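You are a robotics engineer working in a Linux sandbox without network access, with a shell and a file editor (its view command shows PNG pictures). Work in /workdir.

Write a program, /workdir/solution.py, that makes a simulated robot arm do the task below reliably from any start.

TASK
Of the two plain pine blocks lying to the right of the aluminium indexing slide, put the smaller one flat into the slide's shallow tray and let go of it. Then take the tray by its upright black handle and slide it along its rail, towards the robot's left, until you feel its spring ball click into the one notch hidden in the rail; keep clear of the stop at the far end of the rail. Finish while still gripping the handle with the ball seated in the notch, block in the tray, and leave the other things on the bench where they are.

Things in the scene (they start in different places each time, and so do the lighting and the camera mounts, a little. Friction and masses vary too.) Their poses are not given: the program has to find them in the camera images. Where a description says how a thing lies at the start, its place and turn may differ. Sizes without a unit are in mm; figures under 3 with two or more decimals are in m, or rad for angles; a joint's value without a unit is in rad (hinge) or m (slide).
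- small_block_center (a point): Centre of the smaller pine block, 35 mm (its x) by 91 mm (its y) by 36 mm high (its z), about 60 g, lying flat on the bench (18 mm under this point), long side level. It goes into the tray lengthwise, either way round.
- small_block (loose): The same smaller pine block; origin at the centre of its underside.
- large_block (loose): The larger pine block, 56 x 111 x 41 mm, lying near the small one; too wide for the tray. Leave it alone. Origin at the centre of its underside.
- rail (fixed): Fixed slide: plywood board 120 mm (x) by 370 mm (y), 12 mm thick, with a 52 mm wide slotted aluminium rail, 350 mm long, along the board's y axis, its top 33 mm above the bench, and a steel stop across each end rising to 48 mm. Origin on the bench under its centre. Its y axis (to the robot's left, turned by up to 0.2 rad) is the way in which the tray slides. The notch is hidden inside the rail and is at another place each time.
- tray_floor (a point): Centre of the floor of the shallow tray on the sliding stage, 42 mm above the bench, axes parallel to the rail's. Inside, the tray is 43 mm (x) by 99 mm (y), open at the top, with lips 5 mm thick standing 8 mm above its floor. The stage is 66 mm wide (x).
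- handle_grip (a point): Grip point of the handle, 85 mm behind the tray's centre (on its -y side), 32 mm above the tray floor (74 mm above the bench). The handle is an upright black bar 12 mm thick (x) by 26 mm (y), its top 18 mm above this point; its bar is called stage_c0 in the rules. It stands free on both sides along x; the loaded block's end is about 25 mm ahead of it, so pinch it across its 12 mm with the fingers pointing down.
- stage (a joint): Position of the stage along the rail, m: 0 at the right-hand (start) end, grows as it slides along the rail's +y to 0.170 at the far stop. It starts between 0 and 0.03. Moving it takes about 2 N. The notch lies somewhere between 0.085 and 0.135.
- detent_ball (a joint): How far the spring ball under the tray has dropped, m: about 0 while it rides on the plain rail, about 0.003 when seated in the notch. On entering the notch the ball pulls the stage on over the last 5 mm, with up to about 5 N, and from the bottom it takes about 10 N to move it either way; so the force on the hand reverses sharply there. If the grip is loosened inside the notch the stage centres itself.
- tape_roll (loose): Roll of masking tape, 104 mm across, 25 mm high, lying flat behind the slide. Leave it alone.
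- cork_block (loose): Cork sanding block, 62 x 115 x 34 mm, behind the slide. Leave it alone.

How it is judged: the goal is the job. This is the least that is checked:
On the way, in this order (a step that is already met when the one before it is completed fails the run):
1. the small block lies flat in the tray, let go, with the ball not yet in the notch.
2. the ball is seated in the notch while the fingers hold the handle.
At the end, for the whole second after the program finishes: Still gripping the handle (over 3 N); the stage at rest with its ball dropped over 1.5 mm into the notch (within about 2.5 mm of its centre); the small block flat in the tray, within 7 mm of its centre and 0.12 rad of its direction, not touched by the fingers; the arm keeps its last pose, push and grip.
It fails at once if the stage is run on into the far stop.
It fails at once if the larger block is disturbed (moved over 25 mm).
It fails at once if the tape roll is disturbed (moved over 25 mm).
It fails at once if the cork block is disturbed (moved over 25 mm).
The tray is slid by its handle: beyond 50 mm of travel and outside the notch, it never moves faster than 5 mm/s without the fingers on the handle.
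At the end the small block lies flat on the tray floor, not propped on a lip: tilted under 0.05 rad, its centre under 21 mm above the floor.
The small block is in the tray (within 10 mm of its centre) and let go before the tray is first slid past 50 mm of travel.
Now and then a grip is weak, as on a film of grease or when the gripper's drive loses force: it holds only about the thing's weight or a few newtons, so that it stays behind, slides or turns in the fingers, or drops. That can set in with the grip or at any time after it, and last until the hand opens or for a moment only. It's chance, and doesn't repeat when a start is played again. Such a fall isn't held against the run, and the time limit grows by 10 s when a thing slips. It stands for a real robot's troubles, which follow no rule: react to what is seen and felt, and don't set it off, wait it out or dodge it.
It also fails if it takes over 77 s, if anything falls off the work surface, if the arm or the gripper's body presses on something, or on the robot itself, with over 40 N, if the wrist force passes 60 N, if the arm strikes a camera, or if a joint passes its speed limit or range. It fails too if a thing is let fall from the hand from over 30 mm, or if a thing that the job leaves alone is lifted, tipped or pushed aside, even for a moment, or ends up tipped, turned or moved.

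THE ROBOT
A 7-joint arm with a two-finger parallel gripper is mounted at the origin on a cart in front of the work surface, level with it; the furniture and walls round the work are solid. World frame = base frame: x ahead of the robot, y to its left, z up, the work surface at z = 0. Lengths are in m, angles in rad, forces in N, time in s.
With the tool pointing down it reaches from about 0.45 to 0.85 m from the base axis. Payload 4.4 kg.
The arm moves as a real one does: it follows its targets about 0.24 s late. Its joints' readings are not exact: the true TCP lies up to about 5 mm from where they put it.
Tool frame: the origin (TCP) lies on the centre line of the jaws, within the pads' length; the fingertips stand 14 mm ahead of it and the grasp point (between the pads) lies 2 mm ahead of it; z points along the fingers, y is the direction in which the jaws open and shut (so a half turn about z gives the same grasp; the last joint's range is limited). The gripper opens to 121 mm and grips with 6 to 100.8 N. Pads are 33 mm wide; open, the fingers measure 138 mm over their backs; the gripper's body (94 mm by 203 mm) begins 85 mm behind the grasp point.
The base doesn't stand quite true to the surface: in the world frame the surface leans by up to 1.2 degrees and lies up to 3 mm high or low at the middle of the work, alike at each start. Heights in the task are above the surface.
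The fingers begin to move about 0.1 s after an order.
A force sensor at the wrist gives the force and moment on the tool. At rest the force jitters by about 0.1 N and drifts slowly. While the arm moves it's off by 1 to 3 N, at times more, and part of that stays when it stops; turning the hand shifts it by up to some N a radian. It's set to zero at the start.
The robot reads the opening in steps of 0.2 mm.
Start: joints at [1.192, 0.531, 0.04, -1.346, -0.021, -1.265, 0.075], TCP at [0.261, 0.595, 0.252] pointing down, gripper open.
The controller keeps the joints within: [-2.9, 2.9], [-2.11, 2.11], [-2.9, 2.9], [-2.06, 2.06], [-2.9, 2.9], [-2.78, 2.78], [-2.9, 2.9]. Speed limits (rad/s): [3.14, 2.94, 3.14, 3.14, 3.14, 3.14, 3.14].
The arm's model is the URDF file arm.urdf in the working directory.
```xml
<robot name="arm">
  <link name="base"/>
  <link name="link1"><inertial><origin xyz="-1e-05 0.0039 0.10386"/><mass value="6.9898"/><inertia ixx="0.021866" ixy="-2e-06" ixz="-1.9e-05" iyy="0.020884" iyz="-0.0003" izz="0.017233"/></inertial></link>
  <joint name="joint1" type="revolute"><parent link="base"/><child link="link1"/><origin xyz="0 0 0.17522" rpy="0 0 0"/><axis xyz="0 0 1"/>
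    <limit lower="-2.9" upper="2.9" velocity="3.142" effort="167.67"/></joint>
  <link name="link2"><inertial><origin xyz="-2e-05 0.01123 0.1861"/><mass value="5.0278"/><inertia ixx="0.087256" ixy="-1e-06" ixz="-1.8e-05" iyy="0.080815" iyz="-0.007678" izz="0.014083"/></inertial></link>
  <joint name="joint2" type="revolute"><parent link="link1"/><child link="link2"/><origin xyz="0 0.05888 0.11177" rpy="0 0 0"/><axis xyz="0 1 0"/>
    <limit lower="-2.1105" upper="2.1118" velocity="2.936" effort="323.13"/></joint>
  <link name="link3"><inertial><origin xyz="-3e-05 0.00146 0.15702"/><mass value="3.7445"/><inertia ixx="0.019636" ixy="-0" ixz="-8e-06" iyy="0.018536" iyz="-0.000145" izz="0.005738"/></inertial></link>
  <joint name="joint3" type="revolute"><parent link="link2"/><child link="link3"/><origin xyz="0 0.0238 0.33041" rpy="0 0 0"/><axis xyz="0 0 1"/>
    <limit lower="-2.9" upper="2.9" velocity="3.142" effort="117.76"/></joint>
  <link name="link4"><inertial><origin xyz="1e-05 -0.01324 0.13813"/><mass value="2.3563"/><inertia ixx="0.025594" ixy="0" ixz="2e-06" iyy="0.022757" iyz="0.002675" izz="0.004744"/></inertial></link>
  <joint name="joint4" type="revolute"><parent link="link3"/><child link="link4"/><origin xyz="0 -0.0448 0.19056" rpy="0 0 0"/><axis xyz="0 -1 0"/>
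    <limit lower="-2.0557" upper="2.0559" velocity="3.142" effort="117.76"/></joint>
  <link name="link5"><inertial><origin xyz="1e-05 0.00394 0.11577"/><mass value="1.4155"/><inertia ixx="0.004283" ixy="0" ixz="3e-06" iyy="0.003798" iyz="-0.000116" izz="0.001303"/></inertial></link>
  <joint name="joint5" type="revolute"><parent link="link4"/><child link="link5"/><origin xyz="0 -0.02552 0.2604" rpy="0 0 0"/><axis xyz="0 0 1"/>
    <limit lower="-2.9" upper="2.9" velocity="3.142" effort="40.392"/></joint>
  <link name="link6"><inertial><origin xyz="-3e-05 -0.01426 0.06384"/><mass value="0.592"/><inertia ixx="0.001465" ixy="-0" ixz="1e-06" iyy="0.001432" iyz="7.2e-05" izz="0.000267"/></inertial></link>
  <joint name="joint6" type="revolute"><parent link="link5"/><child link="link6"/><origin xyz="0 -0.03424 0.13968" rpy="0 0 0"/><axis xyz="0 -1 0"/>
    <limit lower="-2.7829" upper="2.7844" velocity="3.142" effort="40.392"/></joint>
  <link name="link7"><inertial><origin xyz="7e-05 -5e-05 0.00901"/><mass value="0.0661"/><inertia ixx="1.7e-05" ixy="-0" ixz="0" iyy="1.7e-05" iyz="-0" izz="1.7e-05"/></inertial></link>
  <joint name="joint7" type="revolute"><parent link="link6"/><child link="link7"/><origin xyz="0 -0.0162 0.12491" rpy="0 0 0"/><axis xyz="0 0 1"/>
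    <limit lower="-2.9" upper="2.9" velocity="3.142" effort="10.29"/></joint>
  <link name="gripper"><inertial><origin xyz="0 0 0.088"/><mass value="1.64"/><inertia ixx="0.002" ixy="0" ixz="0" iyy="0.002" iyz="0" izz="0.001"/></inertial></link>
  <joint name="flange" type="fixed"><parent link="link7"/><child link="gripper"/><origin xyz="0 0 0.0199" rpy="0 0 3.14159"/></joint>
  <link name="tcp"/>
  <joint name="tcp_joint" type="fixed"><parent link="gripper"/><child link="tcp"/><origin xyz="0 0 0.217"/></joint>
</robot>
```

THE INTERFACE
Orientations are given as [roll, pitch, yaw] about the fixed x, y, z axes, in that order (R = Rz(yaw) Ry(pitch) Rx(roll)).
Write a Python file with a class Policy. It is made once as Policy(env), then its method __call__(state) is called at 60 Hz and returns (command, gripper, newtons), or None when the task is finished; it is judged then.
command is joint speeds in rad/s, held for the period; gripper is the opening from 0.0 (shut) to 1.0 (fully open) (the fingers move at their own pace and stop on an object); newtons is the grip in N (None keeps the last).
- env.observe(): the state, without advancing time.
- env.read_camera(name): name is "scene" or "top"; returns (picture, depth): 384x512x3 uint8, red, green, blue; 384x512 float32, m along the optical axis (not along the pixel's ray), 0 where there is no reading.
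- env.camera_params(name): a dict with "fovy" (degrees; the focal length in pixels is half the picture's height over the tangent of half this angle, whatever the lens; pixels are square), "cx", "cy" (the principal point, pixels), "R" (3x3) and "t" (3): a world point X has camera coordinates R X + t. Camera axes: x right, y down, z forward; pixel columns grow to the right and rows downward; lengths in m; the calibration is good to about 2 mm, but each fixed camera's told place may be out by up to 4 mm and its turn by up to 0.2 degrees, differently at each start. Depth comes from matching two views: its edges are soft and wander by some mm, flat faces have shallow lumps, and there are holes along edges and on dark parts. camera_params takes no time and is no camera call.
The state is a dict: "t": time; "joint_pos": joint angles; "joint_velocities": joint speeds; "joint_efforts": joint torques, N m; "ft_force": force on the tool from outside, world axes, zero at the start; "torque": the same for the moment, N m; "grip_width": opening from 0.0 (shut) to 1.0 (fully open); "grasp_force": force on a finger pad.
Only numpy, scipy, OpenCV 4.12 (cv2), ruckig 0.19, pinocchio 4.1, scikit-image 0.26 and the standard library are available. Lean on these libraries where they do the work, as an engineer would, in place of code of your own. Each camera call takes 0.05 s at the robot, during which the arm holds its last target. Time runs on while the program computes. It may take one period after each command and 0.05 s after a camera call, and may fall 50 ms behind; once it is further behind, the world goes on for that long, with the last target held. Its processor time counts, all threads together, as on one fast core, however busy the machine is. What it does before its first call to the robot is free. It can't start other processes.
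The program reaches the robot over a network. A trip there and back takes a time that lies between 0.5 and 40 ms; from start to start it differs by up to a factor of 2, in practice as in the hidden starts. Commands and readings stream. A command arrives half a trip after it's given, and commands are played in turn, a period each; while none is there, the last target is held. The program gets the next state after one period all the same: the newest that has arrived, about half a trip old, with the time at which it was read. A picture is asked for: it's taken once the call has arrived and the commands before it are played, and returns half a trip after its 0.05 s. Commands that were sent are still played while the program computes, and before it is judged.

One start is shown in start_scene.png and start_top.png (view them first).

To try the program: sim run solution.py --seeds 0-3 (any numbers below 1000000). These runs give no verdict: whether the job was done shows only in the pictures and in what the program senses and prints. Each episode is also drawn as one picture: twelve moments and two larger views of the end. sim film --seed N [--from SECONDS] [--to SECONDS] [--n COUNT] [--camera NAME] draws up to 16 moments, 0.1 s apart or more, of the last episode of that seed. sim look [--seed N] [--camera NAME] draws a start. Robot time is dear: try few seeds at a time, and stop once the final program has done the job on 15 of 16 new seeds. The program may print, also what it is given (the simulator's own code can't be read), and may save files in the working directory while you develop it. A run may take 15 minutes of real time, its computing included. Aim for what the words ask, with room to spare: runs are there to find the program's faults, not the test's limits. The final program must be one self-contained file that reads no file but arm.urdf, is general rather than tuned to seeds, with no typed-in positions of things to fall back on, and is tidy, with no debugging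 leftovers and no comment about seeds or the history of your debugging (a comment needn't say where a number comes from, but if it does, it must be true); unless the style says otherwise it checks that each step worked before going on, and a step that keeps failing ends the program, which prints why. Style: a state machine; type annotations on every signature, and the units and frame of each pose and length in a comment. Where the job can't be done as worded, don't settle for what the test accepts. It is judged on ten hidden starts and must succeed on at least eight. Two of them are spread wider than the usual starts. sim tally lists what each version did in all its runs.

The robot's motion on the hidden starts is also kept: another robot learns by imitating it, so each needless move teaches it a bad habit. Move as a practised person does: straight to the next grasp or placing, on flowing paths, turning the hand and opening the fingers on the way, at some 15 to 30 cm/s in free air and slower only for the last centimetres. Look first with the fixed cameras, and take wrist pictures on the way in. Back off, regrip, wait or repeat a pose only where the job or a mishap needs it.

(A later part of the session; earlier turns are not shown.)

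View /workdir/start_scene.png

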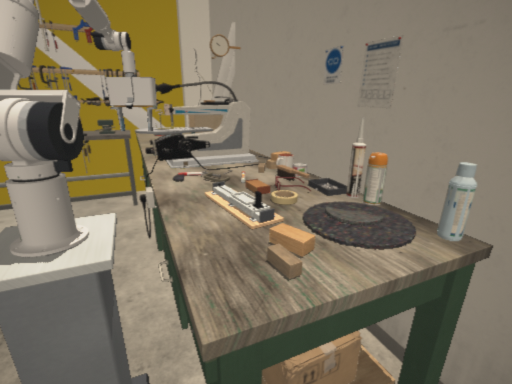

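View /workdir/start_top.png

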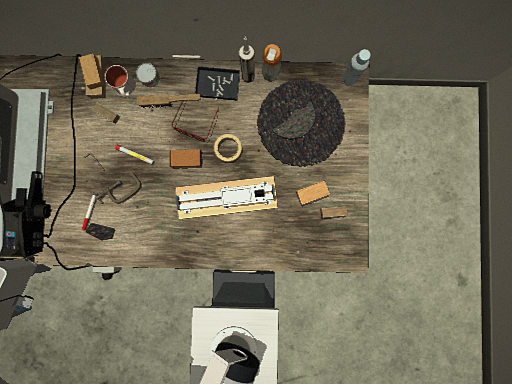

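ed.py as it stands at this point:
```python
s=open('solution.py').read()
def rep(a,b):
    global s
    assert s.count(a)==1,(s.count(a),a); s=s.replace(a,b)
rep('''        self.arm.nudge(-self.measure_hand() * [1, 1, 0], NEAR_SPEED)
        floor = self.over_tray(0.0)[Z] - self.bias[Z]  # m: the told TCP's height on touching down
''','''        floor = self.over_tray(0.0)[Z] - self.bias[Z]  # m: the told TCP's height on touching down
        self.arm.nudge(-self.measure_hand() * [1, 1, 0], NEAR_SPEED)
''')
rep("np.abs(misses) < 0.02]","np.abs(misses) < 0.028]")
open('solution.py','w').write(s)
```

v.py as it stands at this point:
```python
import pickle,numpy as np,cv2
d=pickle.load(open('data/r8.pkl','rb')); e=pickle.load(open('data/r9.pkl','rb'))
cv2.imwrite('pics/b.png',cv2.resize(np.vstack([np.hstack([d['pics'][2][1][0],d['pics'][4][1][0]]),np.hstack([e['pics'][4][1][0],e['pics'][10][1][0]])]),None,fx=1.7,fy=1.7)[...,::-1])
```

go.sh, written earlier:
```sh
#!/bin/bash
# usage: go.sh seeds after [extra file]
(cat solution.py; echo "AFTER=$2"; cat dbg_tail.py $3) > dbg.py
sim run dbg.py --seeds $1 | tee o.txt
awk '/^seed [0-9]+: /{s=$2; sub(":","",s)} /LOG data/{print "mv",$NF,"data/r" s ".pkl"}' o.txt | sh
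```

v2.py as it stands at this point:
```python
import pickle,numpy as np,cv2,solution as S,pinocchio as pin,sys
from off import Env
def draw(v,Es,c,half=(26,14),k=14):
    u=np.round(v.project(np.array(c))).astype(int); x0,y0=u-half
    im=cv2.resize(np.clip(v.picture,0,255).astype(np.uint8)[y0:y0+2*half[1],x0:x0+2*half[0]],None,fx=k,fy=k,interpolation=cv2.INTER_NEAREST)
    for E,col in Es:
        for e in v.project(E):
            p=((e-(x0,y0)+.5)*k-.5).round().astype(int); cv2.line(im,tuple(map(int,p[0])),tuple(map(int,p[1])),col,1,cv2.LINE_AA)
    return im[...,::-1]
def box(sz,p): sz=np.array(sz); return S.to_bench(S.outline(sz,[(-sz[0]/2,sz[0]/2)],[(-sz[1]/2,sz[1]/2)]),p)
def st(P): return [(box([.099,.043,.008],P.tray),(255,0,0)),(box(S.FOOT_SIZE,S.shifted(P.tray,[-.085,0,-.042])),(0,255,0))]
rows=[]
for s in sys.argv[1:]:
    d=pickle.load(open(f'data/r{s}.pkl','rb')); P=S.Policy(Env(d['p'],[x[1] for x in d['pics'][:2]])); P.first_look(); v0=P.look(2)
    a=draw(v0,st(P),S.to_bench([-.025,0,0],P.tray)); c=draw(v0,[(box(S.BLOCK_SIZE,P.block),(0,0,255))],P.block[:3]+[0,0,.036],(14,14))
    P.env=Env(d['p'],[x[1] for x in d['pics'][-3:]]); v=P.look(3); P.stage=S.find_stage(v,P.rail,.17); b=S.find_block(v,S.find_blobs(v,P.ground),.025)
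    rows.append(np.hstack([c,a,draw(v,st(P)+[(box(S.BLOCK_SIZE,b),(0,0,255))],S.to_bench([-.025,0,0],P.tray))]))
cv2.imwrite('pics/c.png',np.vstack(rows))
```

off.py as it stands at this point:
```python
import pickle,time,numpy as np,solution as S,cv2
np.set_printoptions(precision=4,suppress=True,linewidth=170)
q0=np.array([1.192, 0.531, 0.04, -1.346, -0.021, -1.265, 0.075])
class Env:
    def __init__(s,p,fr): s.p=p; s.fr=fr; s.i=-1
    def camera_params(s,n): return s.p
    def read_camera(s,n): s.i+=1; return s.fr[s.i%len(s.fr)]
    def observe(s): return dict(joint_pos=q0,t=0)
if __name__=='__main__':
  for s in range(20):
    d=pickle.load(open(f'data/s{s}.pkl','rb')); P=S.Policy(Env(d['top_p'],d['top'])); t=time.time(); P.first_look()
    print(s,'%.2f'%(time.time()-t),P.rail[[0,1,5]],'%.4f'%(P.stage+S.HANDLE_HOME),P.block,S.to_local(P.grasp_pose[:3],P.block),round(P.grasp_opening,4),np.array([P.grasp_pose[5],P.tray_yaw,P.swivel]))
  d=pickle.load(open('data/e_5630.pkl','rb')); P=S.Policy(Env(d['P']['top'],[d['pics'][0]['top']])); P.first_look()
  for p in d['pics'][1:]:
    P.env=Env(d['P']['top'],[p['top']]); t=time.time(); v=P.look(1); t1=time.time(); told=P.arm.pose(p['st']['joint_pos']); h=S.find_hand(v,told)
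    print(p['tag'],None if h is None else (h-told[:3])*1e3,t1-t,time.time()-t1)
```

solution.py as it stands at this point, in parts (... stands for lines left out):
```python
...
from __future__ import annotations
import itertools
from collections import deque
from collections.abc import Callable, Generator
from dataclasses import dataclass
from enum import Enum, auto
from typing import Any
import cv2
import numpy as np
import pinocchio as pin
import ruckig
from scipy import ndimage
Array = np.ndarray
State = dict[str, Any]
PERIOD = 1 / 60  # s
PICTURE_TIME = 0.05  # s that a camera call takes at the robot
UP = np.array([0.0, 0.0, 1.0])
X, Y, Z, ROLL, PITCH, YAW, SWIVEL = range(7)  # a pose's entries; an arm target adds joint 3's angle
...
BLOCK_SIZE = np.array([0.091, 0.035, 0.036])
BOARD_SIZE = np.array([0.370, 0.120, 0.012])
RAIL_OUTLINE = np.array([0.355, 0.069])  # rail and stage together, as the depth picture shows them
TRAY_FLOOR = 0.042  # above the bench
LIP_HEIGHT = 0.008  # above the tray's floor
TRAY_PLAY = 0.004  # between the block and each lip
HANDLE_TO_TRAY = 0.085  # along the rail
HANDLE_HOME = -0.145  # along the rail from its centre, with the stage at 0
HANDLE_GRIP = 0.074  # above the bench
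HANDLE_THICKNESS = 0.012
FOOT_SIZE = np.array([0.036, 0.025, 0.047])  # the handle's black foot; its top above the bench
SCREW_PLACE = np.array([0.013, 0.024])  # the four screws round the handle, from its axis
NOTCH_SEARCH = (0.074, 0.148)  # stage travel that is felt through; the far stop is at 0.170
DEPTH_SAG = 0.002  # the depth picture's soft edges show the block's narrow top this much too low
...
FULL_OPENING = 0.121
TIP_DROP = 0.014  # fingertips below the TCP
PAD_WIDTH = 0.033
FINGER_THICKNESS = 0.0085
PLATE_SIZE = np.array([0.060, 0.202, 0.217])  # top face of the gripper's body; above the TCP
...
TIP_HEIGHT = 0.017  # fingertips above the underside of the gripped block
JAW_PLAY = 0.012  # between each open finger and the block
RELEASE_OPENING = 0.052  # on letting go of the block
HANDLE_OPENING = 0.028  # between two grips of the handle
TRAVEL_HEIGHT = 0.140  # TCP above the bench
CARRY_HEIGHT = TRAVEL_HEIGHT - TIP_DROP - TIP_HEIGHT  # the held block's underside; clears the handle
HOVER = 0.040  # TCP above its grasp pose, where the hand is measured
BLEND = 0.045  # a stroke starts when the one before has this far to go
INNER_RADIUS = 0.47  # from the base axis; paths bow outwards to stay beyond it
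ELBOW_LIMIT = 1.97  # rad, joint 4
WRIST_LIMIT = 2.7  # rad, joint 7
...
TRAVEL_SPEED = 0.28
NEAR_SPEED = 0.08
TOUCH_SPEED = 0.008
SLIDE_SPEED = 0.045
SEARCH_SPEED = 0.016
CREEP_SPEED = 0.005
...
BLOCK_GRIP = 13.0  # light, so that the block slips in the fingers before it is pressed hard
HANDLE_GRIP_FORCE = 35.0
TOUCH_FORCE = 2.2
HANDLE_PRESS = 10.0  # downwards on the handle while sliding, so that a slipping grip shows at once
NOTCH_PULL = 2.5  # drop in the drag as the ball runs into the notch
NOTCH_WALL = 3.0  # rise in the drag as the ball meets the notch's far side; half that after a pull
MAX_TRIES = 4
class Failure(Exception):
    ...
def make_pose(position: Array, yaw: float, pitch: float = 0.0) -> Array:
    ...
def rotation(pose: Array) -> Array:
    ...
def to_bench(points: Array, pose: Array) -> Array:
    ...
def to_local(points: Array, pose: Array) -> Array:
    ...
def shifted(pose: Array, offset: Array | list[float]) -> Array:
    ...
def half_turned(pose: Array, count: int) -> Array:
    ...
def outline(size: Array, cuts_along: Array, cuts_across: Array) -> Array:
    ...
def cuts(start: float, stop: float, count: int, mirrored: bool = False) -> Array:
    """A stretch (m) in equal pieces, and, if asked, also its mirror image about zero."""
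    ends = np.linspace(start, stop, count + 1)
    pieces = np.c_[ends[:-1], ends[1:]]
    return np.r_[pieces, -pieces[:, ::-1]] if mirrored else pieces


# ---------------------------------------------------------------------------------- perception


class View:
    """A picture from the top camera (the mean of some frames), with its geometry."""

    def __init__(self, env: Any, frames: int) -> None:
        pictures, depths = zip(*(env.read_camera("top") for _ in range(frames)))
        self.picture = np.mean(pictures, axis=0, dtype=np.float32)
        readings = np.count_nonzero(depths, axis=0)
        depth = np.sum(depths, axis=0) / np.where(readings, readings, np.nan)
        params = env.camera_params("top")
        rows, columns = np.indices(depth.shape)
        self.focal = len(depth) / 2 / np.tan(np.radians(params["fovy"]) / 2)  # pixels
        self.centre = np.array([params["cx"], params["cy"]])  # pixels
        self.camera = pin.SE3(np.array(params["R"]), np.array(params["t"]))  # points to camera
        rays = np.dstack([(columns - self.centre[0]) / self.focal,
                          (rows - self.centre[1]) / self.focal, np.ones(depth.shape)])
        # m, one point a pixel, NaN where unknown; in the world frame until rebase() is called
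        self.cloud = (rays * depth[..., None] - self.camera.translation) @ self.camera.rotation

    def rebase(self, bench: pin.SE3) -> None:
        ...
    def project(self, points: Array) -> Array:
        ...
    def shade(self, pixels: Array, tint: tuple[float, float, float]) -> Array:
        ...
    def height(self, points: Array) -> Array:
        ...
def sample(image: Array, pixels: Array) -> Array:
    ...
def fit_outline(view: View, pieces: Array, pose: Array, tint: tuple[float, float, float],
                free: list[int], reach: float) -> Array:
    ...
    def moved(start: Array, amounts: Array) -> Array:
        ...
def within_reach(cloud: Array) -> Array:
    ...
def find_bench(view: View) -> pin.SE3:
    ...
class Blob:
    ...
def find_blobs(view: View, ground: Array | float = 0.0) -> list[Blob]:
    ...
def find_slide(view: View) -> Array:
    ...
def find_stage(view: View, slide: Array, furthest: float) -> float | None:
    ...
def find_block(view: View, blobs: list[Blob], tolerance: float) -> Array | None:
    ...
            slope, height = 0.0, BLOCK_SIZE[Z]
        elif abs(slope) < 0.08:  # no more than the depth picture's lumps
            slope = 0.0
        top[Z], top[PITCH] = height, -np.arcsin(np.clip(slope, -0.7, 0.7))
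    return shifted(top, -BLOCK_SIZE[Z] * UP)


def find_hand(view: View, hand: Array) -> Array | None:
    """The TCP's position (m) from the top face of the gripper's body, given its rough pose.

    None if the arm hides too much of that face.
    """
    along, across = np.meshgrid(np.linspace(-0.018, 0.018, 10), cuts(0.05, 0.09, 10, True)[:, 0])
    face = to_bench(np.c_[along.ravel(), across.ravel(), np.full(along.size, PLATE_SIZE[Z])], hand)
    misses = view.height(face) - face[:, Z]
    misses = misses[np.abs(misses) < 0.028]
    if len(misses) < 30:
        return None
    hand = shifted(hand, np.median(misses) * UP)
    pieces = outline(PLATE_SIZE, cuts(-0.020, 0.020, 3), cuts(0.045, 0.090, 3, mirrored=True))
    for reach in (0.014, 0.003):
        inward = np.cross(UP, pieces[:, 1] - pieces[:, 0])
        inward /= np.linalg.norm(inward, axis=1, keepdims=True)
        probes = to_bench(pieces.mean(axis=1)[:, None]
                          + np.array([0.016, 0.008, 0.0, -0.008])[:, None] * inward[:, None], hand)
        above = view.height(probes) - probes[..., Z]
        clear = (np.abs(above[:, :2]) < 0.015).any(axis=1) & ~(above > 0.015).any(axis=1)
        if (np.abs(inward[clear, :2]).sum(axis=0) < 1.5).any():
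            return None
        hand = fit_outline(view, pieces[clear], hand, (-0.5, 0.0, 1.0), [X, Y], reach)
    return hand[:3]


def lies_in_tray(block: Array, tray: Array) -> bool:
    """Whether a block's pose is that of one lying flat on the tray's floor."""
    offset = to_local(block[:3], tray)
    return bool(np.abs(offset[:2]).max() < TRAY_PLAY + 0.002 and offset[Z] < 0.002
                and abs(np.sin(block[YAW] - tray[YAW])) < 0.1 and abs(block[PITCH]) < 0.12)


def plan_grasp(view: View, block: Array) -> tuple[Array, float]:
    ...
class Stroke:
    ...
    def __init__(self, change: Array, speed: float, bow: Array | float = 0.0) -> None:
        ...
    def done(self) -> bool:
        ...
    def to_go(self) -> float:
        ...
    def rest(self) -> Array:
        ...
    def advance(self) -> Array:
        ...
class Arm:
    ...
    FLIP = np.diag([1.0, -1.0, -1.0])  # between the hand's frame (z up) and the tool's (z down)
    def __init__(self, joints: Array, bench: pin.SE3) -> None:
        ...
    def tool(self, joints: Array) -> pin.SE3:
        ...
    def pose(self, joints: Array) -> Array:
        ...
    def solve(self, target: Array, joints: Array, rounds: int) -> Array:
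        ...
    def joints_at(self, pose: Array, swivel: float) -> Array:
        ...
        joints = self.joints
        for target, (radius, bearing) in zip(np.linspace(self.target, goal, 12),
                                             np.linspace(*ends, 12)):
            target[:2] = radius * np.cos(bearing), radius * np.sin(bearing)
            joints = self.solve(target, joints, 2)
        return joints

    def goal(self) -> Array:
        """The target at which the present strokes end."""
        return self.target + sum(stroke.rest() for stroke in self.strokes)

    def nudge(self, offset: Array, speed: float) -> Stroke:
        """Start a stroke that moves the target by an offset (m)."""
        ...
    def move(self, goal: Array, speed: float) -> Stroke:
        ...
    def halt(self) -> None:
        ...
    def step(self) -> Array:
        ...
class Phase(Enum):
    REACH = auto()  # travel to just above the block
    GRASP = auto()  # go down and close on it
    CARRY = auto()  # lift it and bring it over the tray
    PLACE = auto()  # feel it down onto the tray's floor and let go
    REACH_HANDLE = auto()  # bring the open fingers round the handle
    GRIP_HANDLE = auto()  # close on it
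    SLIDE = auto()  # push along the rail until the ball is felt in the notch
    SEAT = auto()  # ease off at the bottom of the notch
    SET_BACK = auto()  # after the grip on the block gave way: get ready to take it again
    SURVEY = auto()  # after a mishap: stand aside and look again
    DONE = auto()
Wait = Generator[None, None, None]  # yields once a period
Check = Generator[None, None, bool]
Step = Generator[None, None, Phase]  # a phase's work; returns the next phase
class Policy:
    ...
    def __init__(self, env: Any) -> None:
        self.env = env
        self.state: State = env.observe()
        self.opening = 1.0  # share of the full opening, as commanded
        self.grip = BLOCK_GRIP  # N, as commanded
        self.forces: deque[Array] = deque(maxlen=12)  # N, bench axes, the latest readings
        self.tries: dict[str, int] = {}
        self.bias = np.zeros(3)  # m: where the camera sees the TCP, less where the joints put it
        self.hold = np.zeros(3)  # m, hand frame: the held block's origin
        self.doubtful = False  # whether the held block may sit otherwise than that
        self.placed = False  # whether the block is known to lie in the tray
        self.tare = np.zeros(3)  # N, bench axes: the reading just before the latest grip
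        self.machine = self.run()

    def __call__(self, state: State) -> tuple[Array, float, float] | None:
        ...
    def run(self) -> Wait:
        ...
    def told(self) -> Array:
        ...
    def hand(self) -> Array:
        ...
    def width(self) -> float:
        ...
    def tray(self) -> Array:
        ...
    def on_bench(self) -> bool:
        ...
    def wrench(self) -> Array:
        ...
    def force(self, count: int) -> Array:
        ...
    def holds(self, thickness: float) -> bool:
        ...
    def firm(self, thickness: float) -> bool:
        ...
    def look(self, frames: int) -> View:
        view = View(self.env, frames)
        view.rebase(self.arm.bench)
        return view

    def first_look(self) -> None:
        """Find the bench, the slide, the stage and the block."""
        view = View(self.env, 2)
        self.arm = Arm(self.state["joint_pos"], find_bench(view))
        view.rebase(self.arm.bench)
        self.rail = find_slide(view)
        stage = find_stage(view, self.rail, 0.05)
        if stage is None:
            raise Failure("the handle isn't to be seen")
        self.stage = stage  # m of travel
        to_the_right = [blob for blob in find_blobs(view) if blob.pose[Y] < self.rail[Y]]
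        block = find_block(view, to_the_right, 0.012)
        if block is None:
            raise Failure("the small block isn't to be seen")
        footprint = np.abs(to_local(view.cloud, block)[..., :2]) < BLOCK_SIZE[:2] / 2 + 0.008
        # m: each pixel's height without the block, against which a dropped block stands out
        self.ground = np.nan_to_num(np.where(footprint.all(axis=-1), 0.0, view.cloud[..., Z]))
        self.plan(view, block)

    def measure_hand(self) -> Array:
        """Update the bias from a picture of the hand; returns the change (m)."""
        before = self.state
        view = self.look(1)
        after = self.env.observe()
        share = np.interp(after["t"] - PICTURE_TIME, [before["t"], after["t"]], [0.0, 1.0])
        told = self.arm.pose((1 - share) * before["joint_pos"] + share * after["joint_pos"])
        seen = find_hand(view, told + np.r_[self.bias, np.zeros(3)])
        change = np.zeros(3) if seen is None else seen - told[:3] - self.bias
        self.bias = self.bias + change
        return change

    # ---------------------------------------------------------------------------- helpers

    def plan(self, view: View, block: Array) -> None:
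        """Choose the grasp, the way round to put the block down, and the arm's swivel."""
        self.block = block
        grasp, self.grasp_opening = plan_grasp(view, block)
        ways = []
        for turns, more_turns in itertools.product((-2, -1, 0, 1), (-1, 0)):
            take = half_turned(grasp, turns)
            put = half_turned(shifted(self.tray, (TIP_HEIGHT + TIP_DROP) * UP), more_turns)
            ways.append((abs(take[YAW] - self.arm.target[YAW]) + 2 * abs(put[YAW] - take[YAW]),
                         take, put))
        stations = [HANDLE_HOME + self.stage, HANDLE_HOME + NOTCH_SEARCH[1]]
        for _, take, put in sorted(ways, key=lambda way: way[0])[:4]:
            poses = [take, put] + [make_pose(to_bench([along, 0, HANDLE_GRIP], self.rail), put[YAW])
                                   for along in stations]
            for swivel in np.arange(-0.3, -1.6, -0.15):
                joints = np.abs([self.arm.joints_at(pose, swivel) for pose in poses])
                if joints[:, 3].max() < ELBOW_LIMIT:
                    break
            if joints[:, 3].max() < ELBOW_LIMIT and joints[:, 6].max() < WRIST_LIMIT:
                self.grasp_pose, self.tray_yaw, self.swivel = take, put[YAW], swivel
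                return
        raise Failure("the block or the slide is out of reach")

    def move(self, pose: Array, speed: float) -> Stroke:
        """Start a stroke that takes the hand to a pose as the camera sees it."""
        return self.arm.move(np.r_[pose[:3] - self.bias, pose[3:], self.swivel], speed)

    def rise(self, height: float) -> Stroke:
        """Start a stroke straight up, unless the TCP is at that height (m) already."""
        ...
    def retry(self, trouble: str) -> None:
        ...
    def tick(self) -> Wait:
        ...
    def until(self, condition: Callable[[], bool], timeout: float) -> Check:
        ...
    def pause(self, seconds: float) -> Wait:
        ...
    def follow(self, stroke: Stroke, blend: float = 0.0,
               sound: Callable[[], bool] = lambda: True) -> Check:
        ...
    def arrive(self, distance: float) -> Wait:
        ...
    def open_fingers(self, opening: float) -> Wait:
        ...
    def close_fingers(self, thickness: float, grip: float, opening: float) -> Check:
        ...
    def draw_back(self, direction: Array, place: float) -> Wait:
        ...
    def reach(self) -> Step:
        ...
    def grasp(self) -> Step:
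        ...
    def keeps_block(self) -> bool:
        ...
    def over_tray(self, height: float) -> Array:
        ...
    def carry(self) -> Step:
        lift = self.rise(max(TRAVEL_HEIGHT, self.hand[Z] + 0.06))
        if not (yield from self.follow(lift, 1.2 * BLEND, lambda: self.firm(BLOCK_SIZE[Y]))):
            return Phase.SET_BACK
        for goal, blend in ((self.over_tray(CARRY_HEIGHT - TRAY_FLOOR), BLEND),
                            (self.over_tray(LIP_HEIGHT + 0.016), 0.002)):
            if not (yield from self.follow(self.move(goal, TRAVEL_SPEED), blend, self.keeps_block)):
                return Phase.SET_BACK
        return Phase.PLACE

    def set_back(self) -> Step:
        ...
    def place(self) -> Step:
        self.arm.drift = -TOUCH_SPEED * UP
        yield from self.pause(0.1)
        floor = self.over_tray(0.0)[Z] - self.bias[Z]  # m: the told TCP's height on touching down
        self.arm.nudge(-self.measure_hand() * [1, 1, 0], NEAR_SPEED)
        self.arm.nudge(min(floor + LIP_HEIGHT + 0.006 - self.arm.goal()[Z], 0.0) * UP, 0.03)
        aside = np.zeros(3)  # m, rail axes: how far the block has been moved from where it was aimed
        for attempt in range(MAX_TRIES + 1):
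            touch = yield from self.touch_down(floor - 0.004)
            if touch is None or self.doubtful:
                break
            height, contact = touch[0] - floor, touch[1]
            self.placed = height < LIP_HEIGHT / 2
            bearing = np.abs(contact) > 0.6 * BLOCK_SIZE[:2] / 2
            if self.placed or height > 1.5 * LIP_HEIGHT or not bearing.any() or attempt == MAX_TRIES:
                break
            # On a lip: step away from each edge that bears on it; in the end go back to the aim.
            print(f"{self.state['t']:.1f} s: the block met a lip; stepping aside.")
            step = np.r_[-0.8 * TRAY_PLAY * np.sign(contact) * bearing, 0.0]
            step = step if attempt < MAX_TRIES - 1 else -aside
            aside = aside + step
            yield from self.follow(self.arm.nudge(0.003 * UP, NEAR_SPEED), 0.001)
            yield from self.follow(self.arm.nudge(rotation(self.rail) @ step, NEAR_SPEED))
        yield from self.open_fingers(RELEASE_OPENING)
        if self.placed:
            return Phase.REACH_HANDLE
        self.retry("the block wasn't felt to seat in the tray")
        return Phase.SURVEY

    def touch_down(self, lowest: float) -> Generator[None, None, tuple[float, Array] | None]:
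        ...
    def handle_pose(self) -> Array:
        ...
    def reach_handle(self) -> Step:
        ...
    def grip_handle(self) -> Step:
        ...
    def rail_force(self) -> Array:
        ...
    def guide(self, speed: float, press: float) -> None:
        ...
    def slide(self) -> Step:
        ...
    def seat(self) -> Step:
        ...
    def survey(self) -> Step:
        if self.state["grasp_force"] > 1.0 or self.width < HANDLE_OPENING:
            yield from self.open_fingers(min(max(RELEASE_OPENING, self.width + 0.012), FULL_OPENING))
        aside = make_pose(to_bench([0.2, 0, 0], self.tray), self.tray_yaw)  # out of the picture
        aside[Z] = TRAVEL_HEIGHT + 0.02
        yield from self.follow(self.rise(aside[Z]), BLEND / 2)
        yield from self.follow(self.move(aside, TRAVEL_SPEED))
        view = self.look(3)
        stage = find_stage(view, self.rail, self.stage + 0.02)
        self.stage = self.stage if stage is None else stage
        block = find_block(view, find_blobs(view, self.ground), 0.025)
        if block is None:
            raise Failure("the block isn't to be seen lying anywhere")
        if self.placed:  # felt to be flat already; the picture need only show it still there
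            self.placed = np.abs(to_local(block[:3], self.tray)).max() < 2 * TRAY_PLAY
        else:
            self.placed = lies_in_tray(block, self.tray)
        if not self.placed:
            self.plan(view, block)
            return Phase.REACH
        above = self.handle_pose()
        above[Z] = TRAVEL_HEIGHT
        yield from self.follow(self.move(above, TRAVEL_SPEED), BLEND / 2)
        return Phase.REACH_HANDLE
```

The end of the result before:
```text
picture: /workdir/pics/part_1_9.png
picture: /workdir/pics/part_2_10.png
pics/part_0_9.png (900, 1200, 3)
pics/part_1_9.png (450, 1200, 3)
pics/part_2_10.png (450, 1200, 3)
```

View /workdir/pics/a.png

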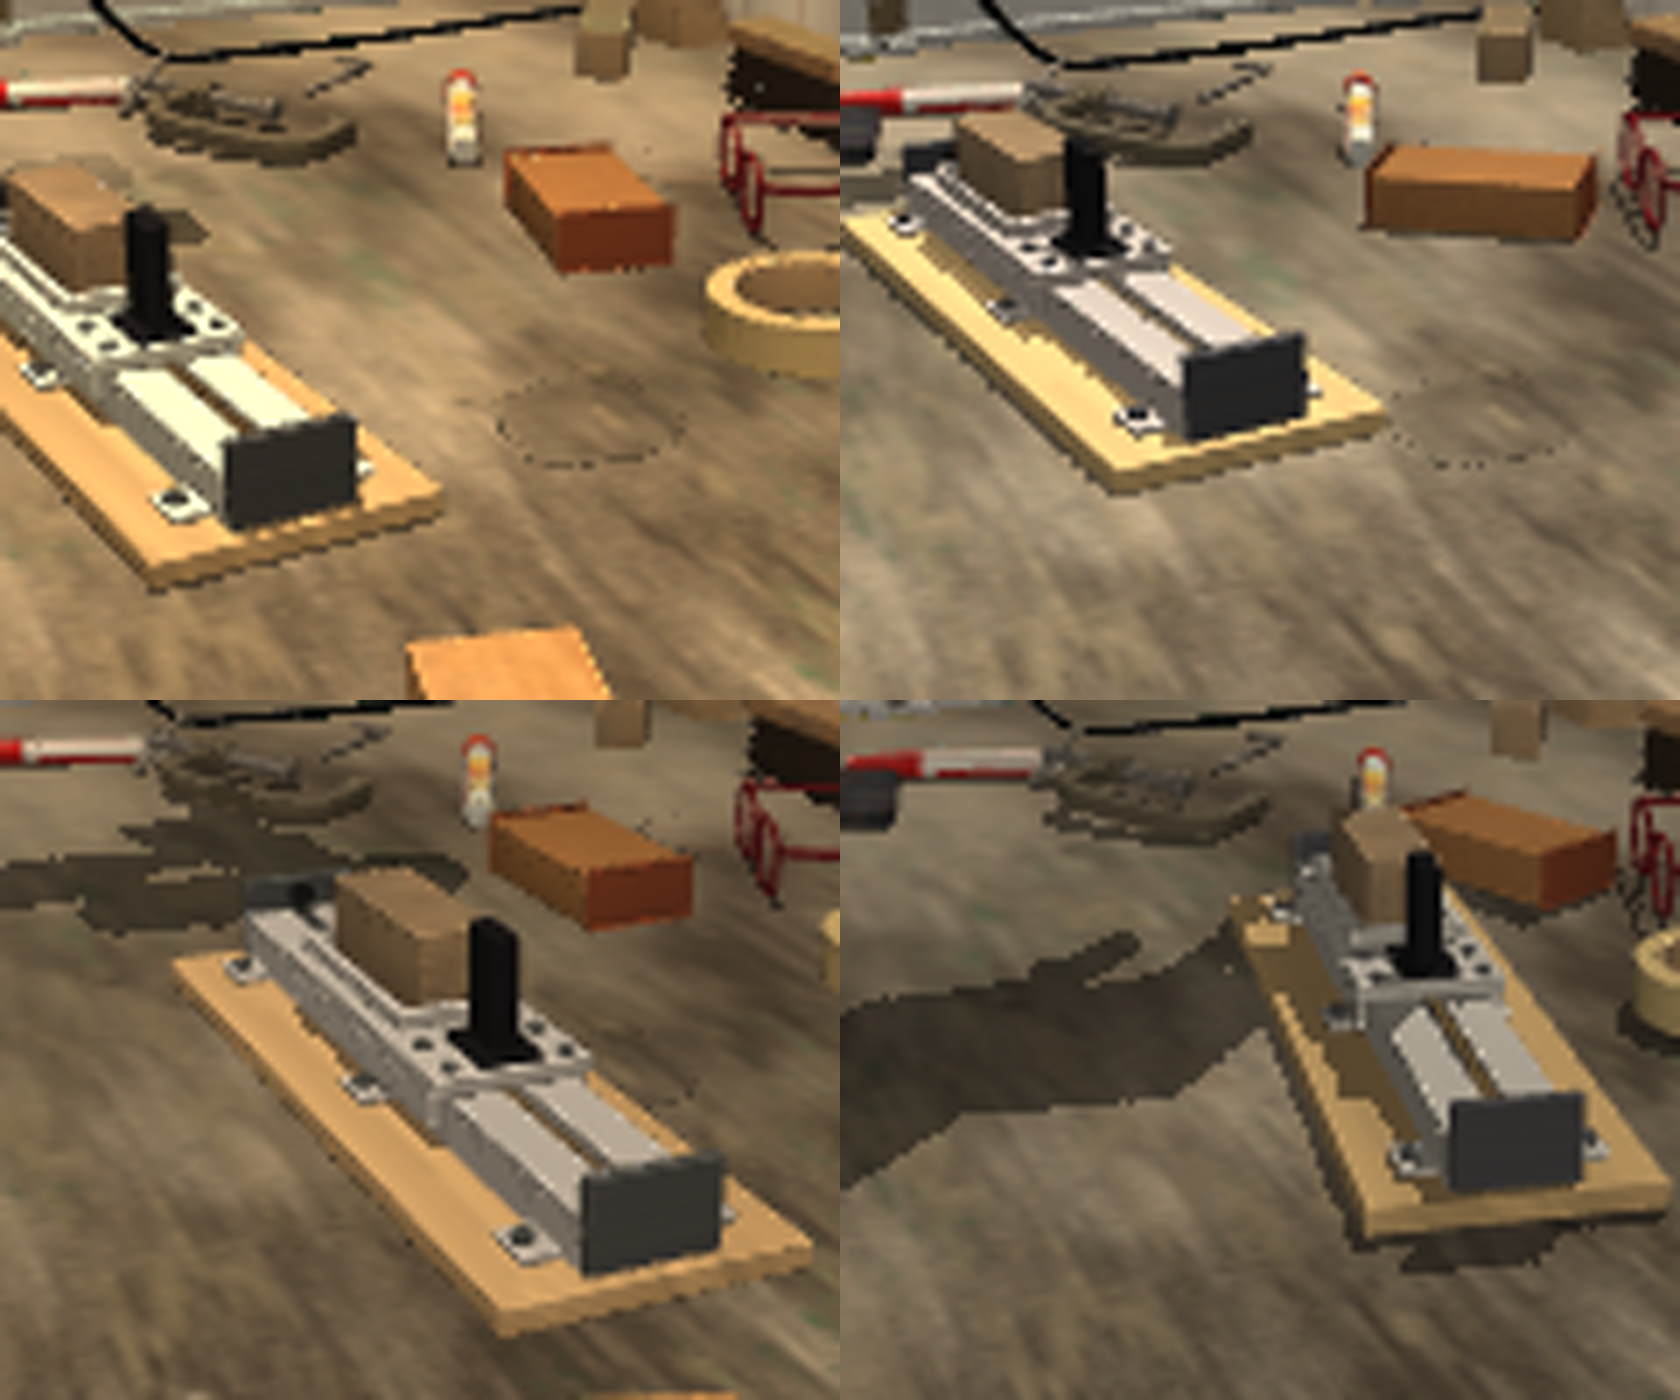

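```bash
cd /workdir; cat > ed.py <<'E'
s=open('solution.py').read()
def rep(a,b):
    global s
    assert s.count(a)==1,(s.count(a),a); s=s.replace(a,b)
def between(a,b,new):
    global s
    i=s.index(a); j=s.index(b,i) if b else len(s); s=s[:i]+new+s[j:]
rep('''"""A picture from the top camera (the mean''','''"""A picture from a fixed camera (the mean''')
rep("env: Any, frames: int)","env: Any, name: str, frames: int)")
rep('env.read_camera("top")','env.read_camera(name)'); rep('env.camera_params("top")','env.camera_params(name)')
rep("View(self.env, frames)",'View(self.env, "top", frames)'); rep("View(self.env, 2)",'View(self.env, "top", 2)')
between("def find_hand(","def lies_in_tray",'''def find_hand(view: View, hand: Array) -> tuple[Array, bool]:
    """The TCP's position (m) from the top face of the gripper's body, given the hand's rough pose.

    The arm may hide much of that face. Also returns whether enough of its rim showed to correct
    the position sideways, and not just in height.
    """
    along, across = np.meshgrid(np.linspace(-0.022, 0.022, 12), cuts(0.045, 0.096, 14, True)[:, 0])
    face = to_bench(np.c_[along.ravel(), across.ravel(), np.full(along.size, PLATE_SIZE[Z])], hand)
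    misses = view.height(face) - face[:, Z]
    misses = misses[np.abs(misses) < 0.028]
    if len(misses) < 15:
        return hand[:3], False
    rough = hand = shifted(hand, np.median(misses) * UP)
    pieces = outline(PLATE_SIZE, cuts(-0.022, 0.022, 4), cuts(0.045, 0.093, 4, mirrored=True))
    inward = np.cross(UP, pieces[:, 1] - pieces[:, 0])
    inward /= np.linalg.norm(inward, axis=1, keepdims=True)
    probes = pieces.mean(axis=1)[:, None] + np.outer([0.016, 0.008, 0.0, -0.005], [1]) * inward[:, None]
    for reach in (0.014, 0.003):
        spots = to_bench(probes, hand)
        above = view.height(spots) - spots[..., Z]
        clear = (np.abs(above[:, :2]) < 0.015).any(axis=1) & ~(above[:, 1:] > 0.02).any(axis=1)
        if (np.abs(inward[clear, :2]).sum(axis=0) < 1.5).any():
            return rough[:3], False
        hand = fit_outline(view, pieces[clear], hand, (-0.5, 0.0, 1.0), [X, Y], reach)
    return hand[:3], True


''')
rep('''    probes = pieces.mean(axis=1)[:, None] + np.outer([0.016, 0.008, 0.0, -0.005], [1]) * inward[:, None]
''','''    insets = np.array([0.016, 0.008, 0.0, -0.005])[:, None]  # m in from the rim
    probes = pieces.mean(axis=1)[:, None] + insets * inward[:, None]
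''')
rep('''        seen = find_hand(view, told + np.r_[self.bias, np.zeros(3)])
        change = np.zeros(3) if seen is None else seen - told[:3] - self.bias
        self.bias = self.bias + change
''','''        seen, in_full = find_hand(view, told + np.r_[self.bias, np.zeros(3)])
        change = seen - told[:3] - self.bias
        self.bias = self.bias + change
        self.calibrated |= in_full
''')
rep('''        self.hold = np.zeros(3)''','''        self.calibrated = False  # whether the bias has been measured sideways too
        self.hold = np.zeros(3)''')
rep('''        self.arm.nudge(-self.measure_hand() * [1, 1, 0], NEAR_SPEED)
''','''        gripped_unseen, aim = not self.calibrated, self.over_tray(0.0)[:3]
        change = self.measure_hand()
        if gripped_unseen:  # the hand was off by about as much when it took the block
            self.hold[X] -= change @ rotation(self.grasp_pose)[:, X]
        self.arm.nudge((self.over_tray(0.0)[:3] - aim - change) * [1, 1, 0], NEAR_SPEED)
''')
between("    def plan(self","    def move(self, pose",'''    def plan(self, view: View, block: Array) -> None:
        """Choose the grasp and the way round to put the block down, turning the hand least."""
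        self.block = block
        grasp, self.grasp_opening = plan_grasp(view, block)
        ways = []
        for turns, more_turns in itertools.product((-2, -1, 0, 1), (-1, 0)):
            take, yaw = half_turned(grasp, turns), self.rail[YAW] + more_turns * np.pi
            ways.append((abs(take[YAW] - self.arm.target[YAW]) + 2 * abs(yaw - take[YAW]), take, yaw))
        stations = [[HANDLE_HOME + travel, 0.0, HANDLE_GRIP]
                    for travel in np.linspace(self.stage, NOTCH_SEARCH[1], 3)]
        for _, take, yaw in sorted(ways, key=lambda way: way[0])[:4]:
            at_rail = [make_pose(spot, yaw) for spot in to_bench(stations, self.rail)]
            swivels = self.arm.swivel_for([take]), self.arm.swivel_for(at_rail)
            if None not in swivels:
                self.grasp_pose, self.tray_yaw = take, yaw
                self.swivel, self.rail_swivel = swivels  # rad: for the next moves; at the slide
                return
        raise Failure("the block or the slide is out of reach")

''')
rep('''    def goal(self)''','''    def swivel_for(self, poses: list[Array]) -> float | None:
        """The least swivel (rad) with which all the poses are well within the joints' ranges."""
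        for swivel in np.arange(0.0, -1.6, -0.15):
            joints = np.abs([self.joints_at(pose, swivel) for pose in poses]).max(axis=0)
            if joints[3] < ELBOW_LIMIT:
                return float(swivel) if joints[6] < WRIST_LIMIT else None
        return None

    def goal(self)''')
rep('''            return Phase.SET_BACK
        for goal, blend''','''            return Phase.SET_BACK
        self.swivel = self.rail_swivel
        for goal, blend''')
rep('''        aside[Z] = TRAVEL_HEIGHT + 0.02
''','''        aside[Z] = TRAVEL_HEIGHT + 0.02
        self.swivel = self.rail_swivel
''')
open('solution.py','w').write(s)
E
python3 ed.py
sed -i 's/h=S.find_hand(v,told)/h,ok=S.find_hand(v,told); print(ok,end=" ")/; s/P.swivel\]/P.swivel,P.rail_swivel]/' off.py; OMP_NUM_THREADS=1 python3 off.py | cut -c1-8,110-200 | head -20;  python3 off.py | tail -11
cat > v.py <<'E'
import pickle,numpy as np,solution as S
from off import Env
for s in range(12):
    d=pickle.load(open(f'data/r{s}.pkl','rb')); P=S.Policy(Env(d['p'],[x[1] for x in d['pics'][:2]])); P.first_look(); o=[]
    for st,fr in d['pics'][2:5]:
        P.env=Env(d['p'],[fr]); v=P.look(1); told=P.arm.pose(st['joint_pos']); h,ok=S.find_hand(v,told); o+=[((h-told[:3])*1e3).round(1),ok]
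    print(s,*o)
E
python3 v.py
cat > inj_prop.py <<'E'
MAX_TRIES=9
_Q=Policy
class Policy(_Q):
    n=0
    def place(s):
        k=int(round(s.rail[0]*100))%3; offs=[[(8,0),(0,-7),(0,0)],[(-8,0),(0,7),(0,0)],[(0,7),(-8,0),(8,0),(0,0)]][k]
        off=offs[min(s.n,len(offs)-1)]; s.last=s.n>=len(offs)-1; s.n+=1; s.off=off; print('INJECT',off)
        s.arm.nudge(rotation(s.rail)@np.r_[off,0]*1e-3,.08); s.doubtful=True
        return (yield from super().place())
    def look(s,n):
        v=super().look(n)
        if n==3:
            sc=[s.env.e.read_camera('scene') for _ in range(2)]
            pickle.dump(dict(off=s.off,top=[p[1] for p in s.env.pics[-3:]],first=[p[1] for p in s.env.pics[:2]],scene=sc,tp=s.env.camera_params('top'),sp=s.env.camera_params('scene')),open('data/p_%d_%d.pkl'%(s.rail[0]*1e4,s.n),'wb'))
            global lies_in_tray
            if s.last: raise Failure('collected')
            lies_in_tray=lambda a,b: False
        return v
E
./go.sh 13-16 0 inj_prop.py
```

```text
0 0.09 [] 0.059 [-0.0442  1.3757  0.      0.    ]
1 0.10 [.059 [ 1.191   1.7492  0.     -0.75  ]
2 0.07 [.059 [-0.7006 -1.7346  0.      0.    ]
3 0.07 [.059 [-0.7893 -1.7333  0.      0.    ]
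4 0.07 [.059 [ 1.0025  1.6233 -0.6     0.    ]
5 0.06 [.059 [0.2673 1.4834 0.     0.    ]
6 0.06 [] 0.059 [1.3709 1.5235 0.     0.    ]
7 0.07 [.059 [ 1.352  1.462  0.    -0.6  ]
8 0.08 [.059 [ 0.0729 -1.4573  0.     -0.75  ]
9 0.07 [.059 [ 1.0031  1.6806  0.     -0.15  ]
10 0.06 1] 0.059 [1.6996 1.6033 0.     0.    ]
11 0.06 0.059 [2.0231 1.3828 0.     0.    ]
12 0.08 0.059 [ 0.3286  1.4403  0.     -0.75  ]
13 0.08 0.059 [ 0.3179  1.4749  0.     -0.15  ]
14 0.09 0.059 [ 0.7996  1.6727  0.     -0.75  ]
15 0.07 0.059 [ 0.2878  1.6396 -0.15    0.    ]
16 0.07 0.059 [ 0.6292  1.5079  0.     -0.6   ]
17 0.08 1] 0.059 [-0.9059 -1.6214  0.     -0.6   ]
18 0.07 0.059 [-1.1253 -1.7355 -0.6     0.    ]
19 0.07 0.059 [-0.6982 -1.7441  0.      0.    ]
True mid [3.831  2.5763 2.9759] 0.010556936264038086 0.005066633224487305
True hover [4.485  2.8605 2.0714] 0.00973057746887207 0.0038526058197021484
True down [3.9797 2.4329 2.695 ] 0.009917974472045898 0.0034842491149902344
True closed [3.9808 2.4325 2.9743] 0.009831905364990234 0.003507375717163086
True lifted [4.0287 2.8957 2.6539] 0.009690999984741211 0.003921985626220703
True over [4.2967 2.4766 3.212 ] 0.009537458419799805 0.0044286251068115234
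True low [4.1988 2.0283 3.085 ] 0.009783029556274414 0.004320859909057617
True touch [4.2006 2.0284 2.9012] 0.010070562362670898 0.004702568054199219
True handle [4.288  2.4871 3.2392] 0.009881258010864258 0.004349708557128906
True gripped [4.2903 2.489  3.0267] 0.00984954833984375 0.004439830780029297
True end [4.203  2.0283 2.7101] 0.009949207305908203 0.004607677459716797
0 [4.3 2.6 0.3] True [3.9 3.5 2.7] True [4.3 2.4 1.4] True
1 [-0.2  4.6 -4.9] True [-0.7  5.8 -0.7] True [-1.1  6.4 -2.8] True
2 [4.7 2.7 2.9] True [4.8 2.7 3.9] True [3.7 2.7 4.7] True
3 [ 3.3 -2.6 -3.8] True [ 2.6 -1.3 -0.7] True [ 0.9 -0.1 -3.8] True
4 [-2.2  0.9 -7.2] True [-2.   2.9 -0.4] True [-2.   2.9 -0.9] True
5 [  3.2  -1.  -15.7] True [  2.5  -0.3 -12.4] True [  1.3   3.6 -13.5] True
6 [ 3.5 -1.4 -5.8] True [ 3.2 -0.6 -1.1] True [ 1.5  1.3 -2.4] True
7 [  2.2  -2.9 -11.2] True [ 3.2 -0.7 -5.2] True [ 0.3  2.8 -6.8] True
8 [ 2.4 -0.3 -2.5] True [-0.   0.   3.1] False [0.1 2.8 2.2] True
9 [ 7.4  1.6 -4.5] True [7.3 3.6 1.9] True [5.1 7.1 0.1] True
10 [  3.   -1.5 -14.9] True [  2.3   0.3 -11.4] True [  2.3   0.3 -10.7] True
11 [-2.3  0.4 -2.2] True [-2.3  1.5  2.6] True [-3.5  1.6 -1.2] True
seed 13: ran (38.03 s, 0.21 s of it while the program computed)
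  peaks (forces smoothed over 0.04 s; joint_speed as a share of its limit): {'wrist_N': 18.81, 'joint_speed': 0.21}
  printed:
    [0.0 reach] bias [ 3.85  0.29 -5.5 ] 
    [4.2 grasp] bias [ 3.85  0.29 -7.08] 
    [5.5 carry] [7.9 place] INJECT (0, 7)
    bias [ 2.29  3.28 -6.57] 
    hold [ -0.24   0.   -30.45] touch ('12.6', array([ 7.71, 17.55]))
    9.0 s: the block wasn't felt to seat in the tray; trying again.
    [9.0 survey] [10.8 reach] bias [ 2.29  3.28 -5.71] 
    [12.2 grasp] bias [ 2.29  3.28 -6.5 ] 
    [14.8 carry] [15.6 place] INJECT (-8, 0)
    bias [ 2.29  3.28 -5.91] 
    hold [  0.04   0.   -30.94] touch ('3.9', array([1.02, 4.79]))
    17.7 s: the block wasn't felt to seat in the tray; trying again.
    [17.7 survey] [19.5 reach] bias [ 2.29  3.23 -6.53] 
    [21.0 grasp] bias [ 2.28  3.18 -7.07] 
    [23.5 carry] [24.4 place] INJECT (8, 0)
    bias [ 2.29  3.21 -5.87] 
    hold [  0.07   0.   -31.15] touch ('8.9', array([60.07, 22.1 ]))
    25.8 s: the block wasn't felt to seat in the tray; trying again.
    [25.8 survey] [27.6 reach] bias [ 2.29  3.21 -6.8 ] 
    [29.1 grasp] bias [ 2.29  3.21 -6.08] 
    [31.6 carry] [32.5 place] INJECT (0, 0)
    bias [ 2.29  3.21 -5.49] 
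    hold [  0.04   0.   -32.41] touch ('4.3', array([-45.07,   6.84]))
    34.5 s: the block wasn't felt to seat in the tray; trying again.
    [34.5 survey] Giving up: collected.
    LOG data/r_1799214656_2042.pkl
seed 14: ran (29.36 s, 0.23 s of it while the program computed)
  peaks (forces smoothed over 0.04 s; joint_speed as a share of its limit): {'wrist_N': 15.1, 'joint_speed': 0.35}
  printed:
    [0.0 reach] bias [1.38 6.79 2.54] 
    [4.0 grasp] bias [1.38 6.79 2.52] 
    [5.3 carry] [7.4 place] INJECT (8, 0)
    bias [-0.4   5.69  1.37] 
    hold [ -0.09   0.   -32.01] touch ('8.1', array([28.6 , 31.63]))
    9.0 s: the block wasn't felt to seat in the tray; trying again.
    [9.0 survey] [10.7 reach] bias [-0.34  5.15  2.02] 
    [12.3 grasp] bias [-0.35  5.28  1.07] 
    [14.9 carry] [15.7 place] INJECT (0, -7)
    bias [-0.4   5.72  1.8 ] 
    hold [ -0.01   0.   -30.66] touch ('10.0', array([ 60.39, -22.79]))
    17.1 s: the block wasn't felt to seat in the tray; trying again.
    [17.1 survey] [18.9 reach] bias [-0.35  5.25  2.86] 
    [20.4 grasp] bias [-0.35  5.25  1.23] 
    [22.9 carry] [23.8 place] INJECT (0, 0)
    bias [-0.4   5.72  1.14] 
    hold [ -0.05   0.   -30.  ] touch ('4.6', array([-10.24,   1.92]))
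    25.7 s: the block wasn't felt to seat in the tray; trying again.
    [25.7 survey] Giving up: collected.
    LOG data/r_1799214640_2045.pkl
seed 15: ran (40.53 s, 0.08 s of it while the program computed)
  peaks (forces smoothed over 0.04 s; joint_speed as a share of its limit): {'wrist_N': 12.54, 'joint_speed': 0.19}
  printed:
    [0.0 reach] bias [ 2.43  1.69 -5.54] 
    [4.3 grasp] bias [ 2.12  1.1  -7.93] 
    [5.6 carry] [8.2 place] INJECT (0, 7)
    bias [ 1.88  5.3  -8.17] 
    hold [  0.15   0.   -29.56] touch ('7.5', array([ 4.29, 22.1 ]))
    9.9 s: the block wasn't felt to seat in the tray; trying again.
    [9.9 survey] [11.7 reach] bias [ 1.64  8.79 -7.05] 
    [13.2 grasp] bias [ 1.91  5.07 -9.17] 
    [15.7 carry] [16.6 place] INJECT (-8, 0)
    bias [ 1.91  5.07 -8.83] 
    hold [  3.82   0.   -29.71] touch ('0.3', array([-2.28,  0.77]))
    19.1 s: the block wasn't felt to seat in the tray; trying again.
    [19.1 survey] [20.9 reach] bias [ 1.17  9.39 -8.02] 
    [22.4 grasp] bias [ 1.42  5.5  -8.6 ] 
    [25.0 carry] [25.8 place] INJECT (8, 0)
    bias [ 1.35  6.43 -8.69] 
    hold [  3.87   0.   -30.53] touch ('-1.0', array([-0.53, 19.25]))
    28.5 s: the block wasn't felt to seat in the tray; trying again.
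    [28.5 survey] [30.3 reach] bias [ 1.17  9.69 -7.08] 
    [31.8 grasp] bias [ 1.41  5.5  -9.23] 
    [34.3 carry] [35.2 place] INJECT (0, 0)
    bias [ 1.87  5.53 -8.12] 
    hold [  4.24   0.   -29.64] touch ('6.5', array([-52.14,  10.68]))
    37.0 s: the block wasn't felt to seat in the tray; trying again.
    [37.0 survey] Giving up: collected.
    LOG data/r_1799214687_2044.pkl
seed 16: ran (29.87 s, 0.18 s of it while the program computed)
  peaks (forces smoothed over 0.04 s; joint_speed as a share of its limit): {'wrist_N': 11.96, 'joint_speed': 0.29}
  printed:
    [0.0 reach] bias [ 0.54 -0.75  3.31] 
    [4.1 grasp] bias [ 0.54 -0.75  3.23] 
    [5.4 carry] [8.0 place] INJECT (8, 0)
    bias [-0.85 -0.65  2.43] 
    hold [ -0.13   0.   -31.96] touch ('8.7', array([51.68, -5.53]))
    9.4 s: the block wasn't felt to seat in the tray; trying again.
    [9.4 survey] [11.2 reach] bias [-0.88 -1.19  3.14] 
    [12.7 grasp] bias [-0.88 -1.13  2.65] 
    [15.2 carry] [16.1 place] INJECT (0, -7)
    bias [-0.88 -1.13  2.65] 
    hold [ -0.04   0.   -31.19] touch ('9.1', array([31.47, -3.23]))
    17.5 s: the block wasn't felt to seat in the tray; trying again.
    [17.5 survey] [19.3 reach] bias [-1.34 -1.1   2.46] 
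    [20.7 grasp] bias [-1.34 -1.1   2.33] 
    [23.2 carry] [24.1 place] INJECT (0, 0)
    bias [-1.34 -1.1   2.79] 
    hold [ -0.01   0.   -31.62] touch ('1.8', array([-1.55, 11.8 ]))
    26.4 s: the block wasn't felt to seat in the tray; trying again.
    [26.4 survey] Giving up: collected.
    LOG data/r_1799214645_2043.pkl
seed 13 drawn, picture: /workdir/pics/film_38_13.png
seed 14 drawn, picture: /workdir/pics/film_38_14.png
seed 15 drawn, picture: /workdir/pics/film_38_15.png
seed 16 drawn, picture: /workdir/pics/film_38_16.png
4 run
```

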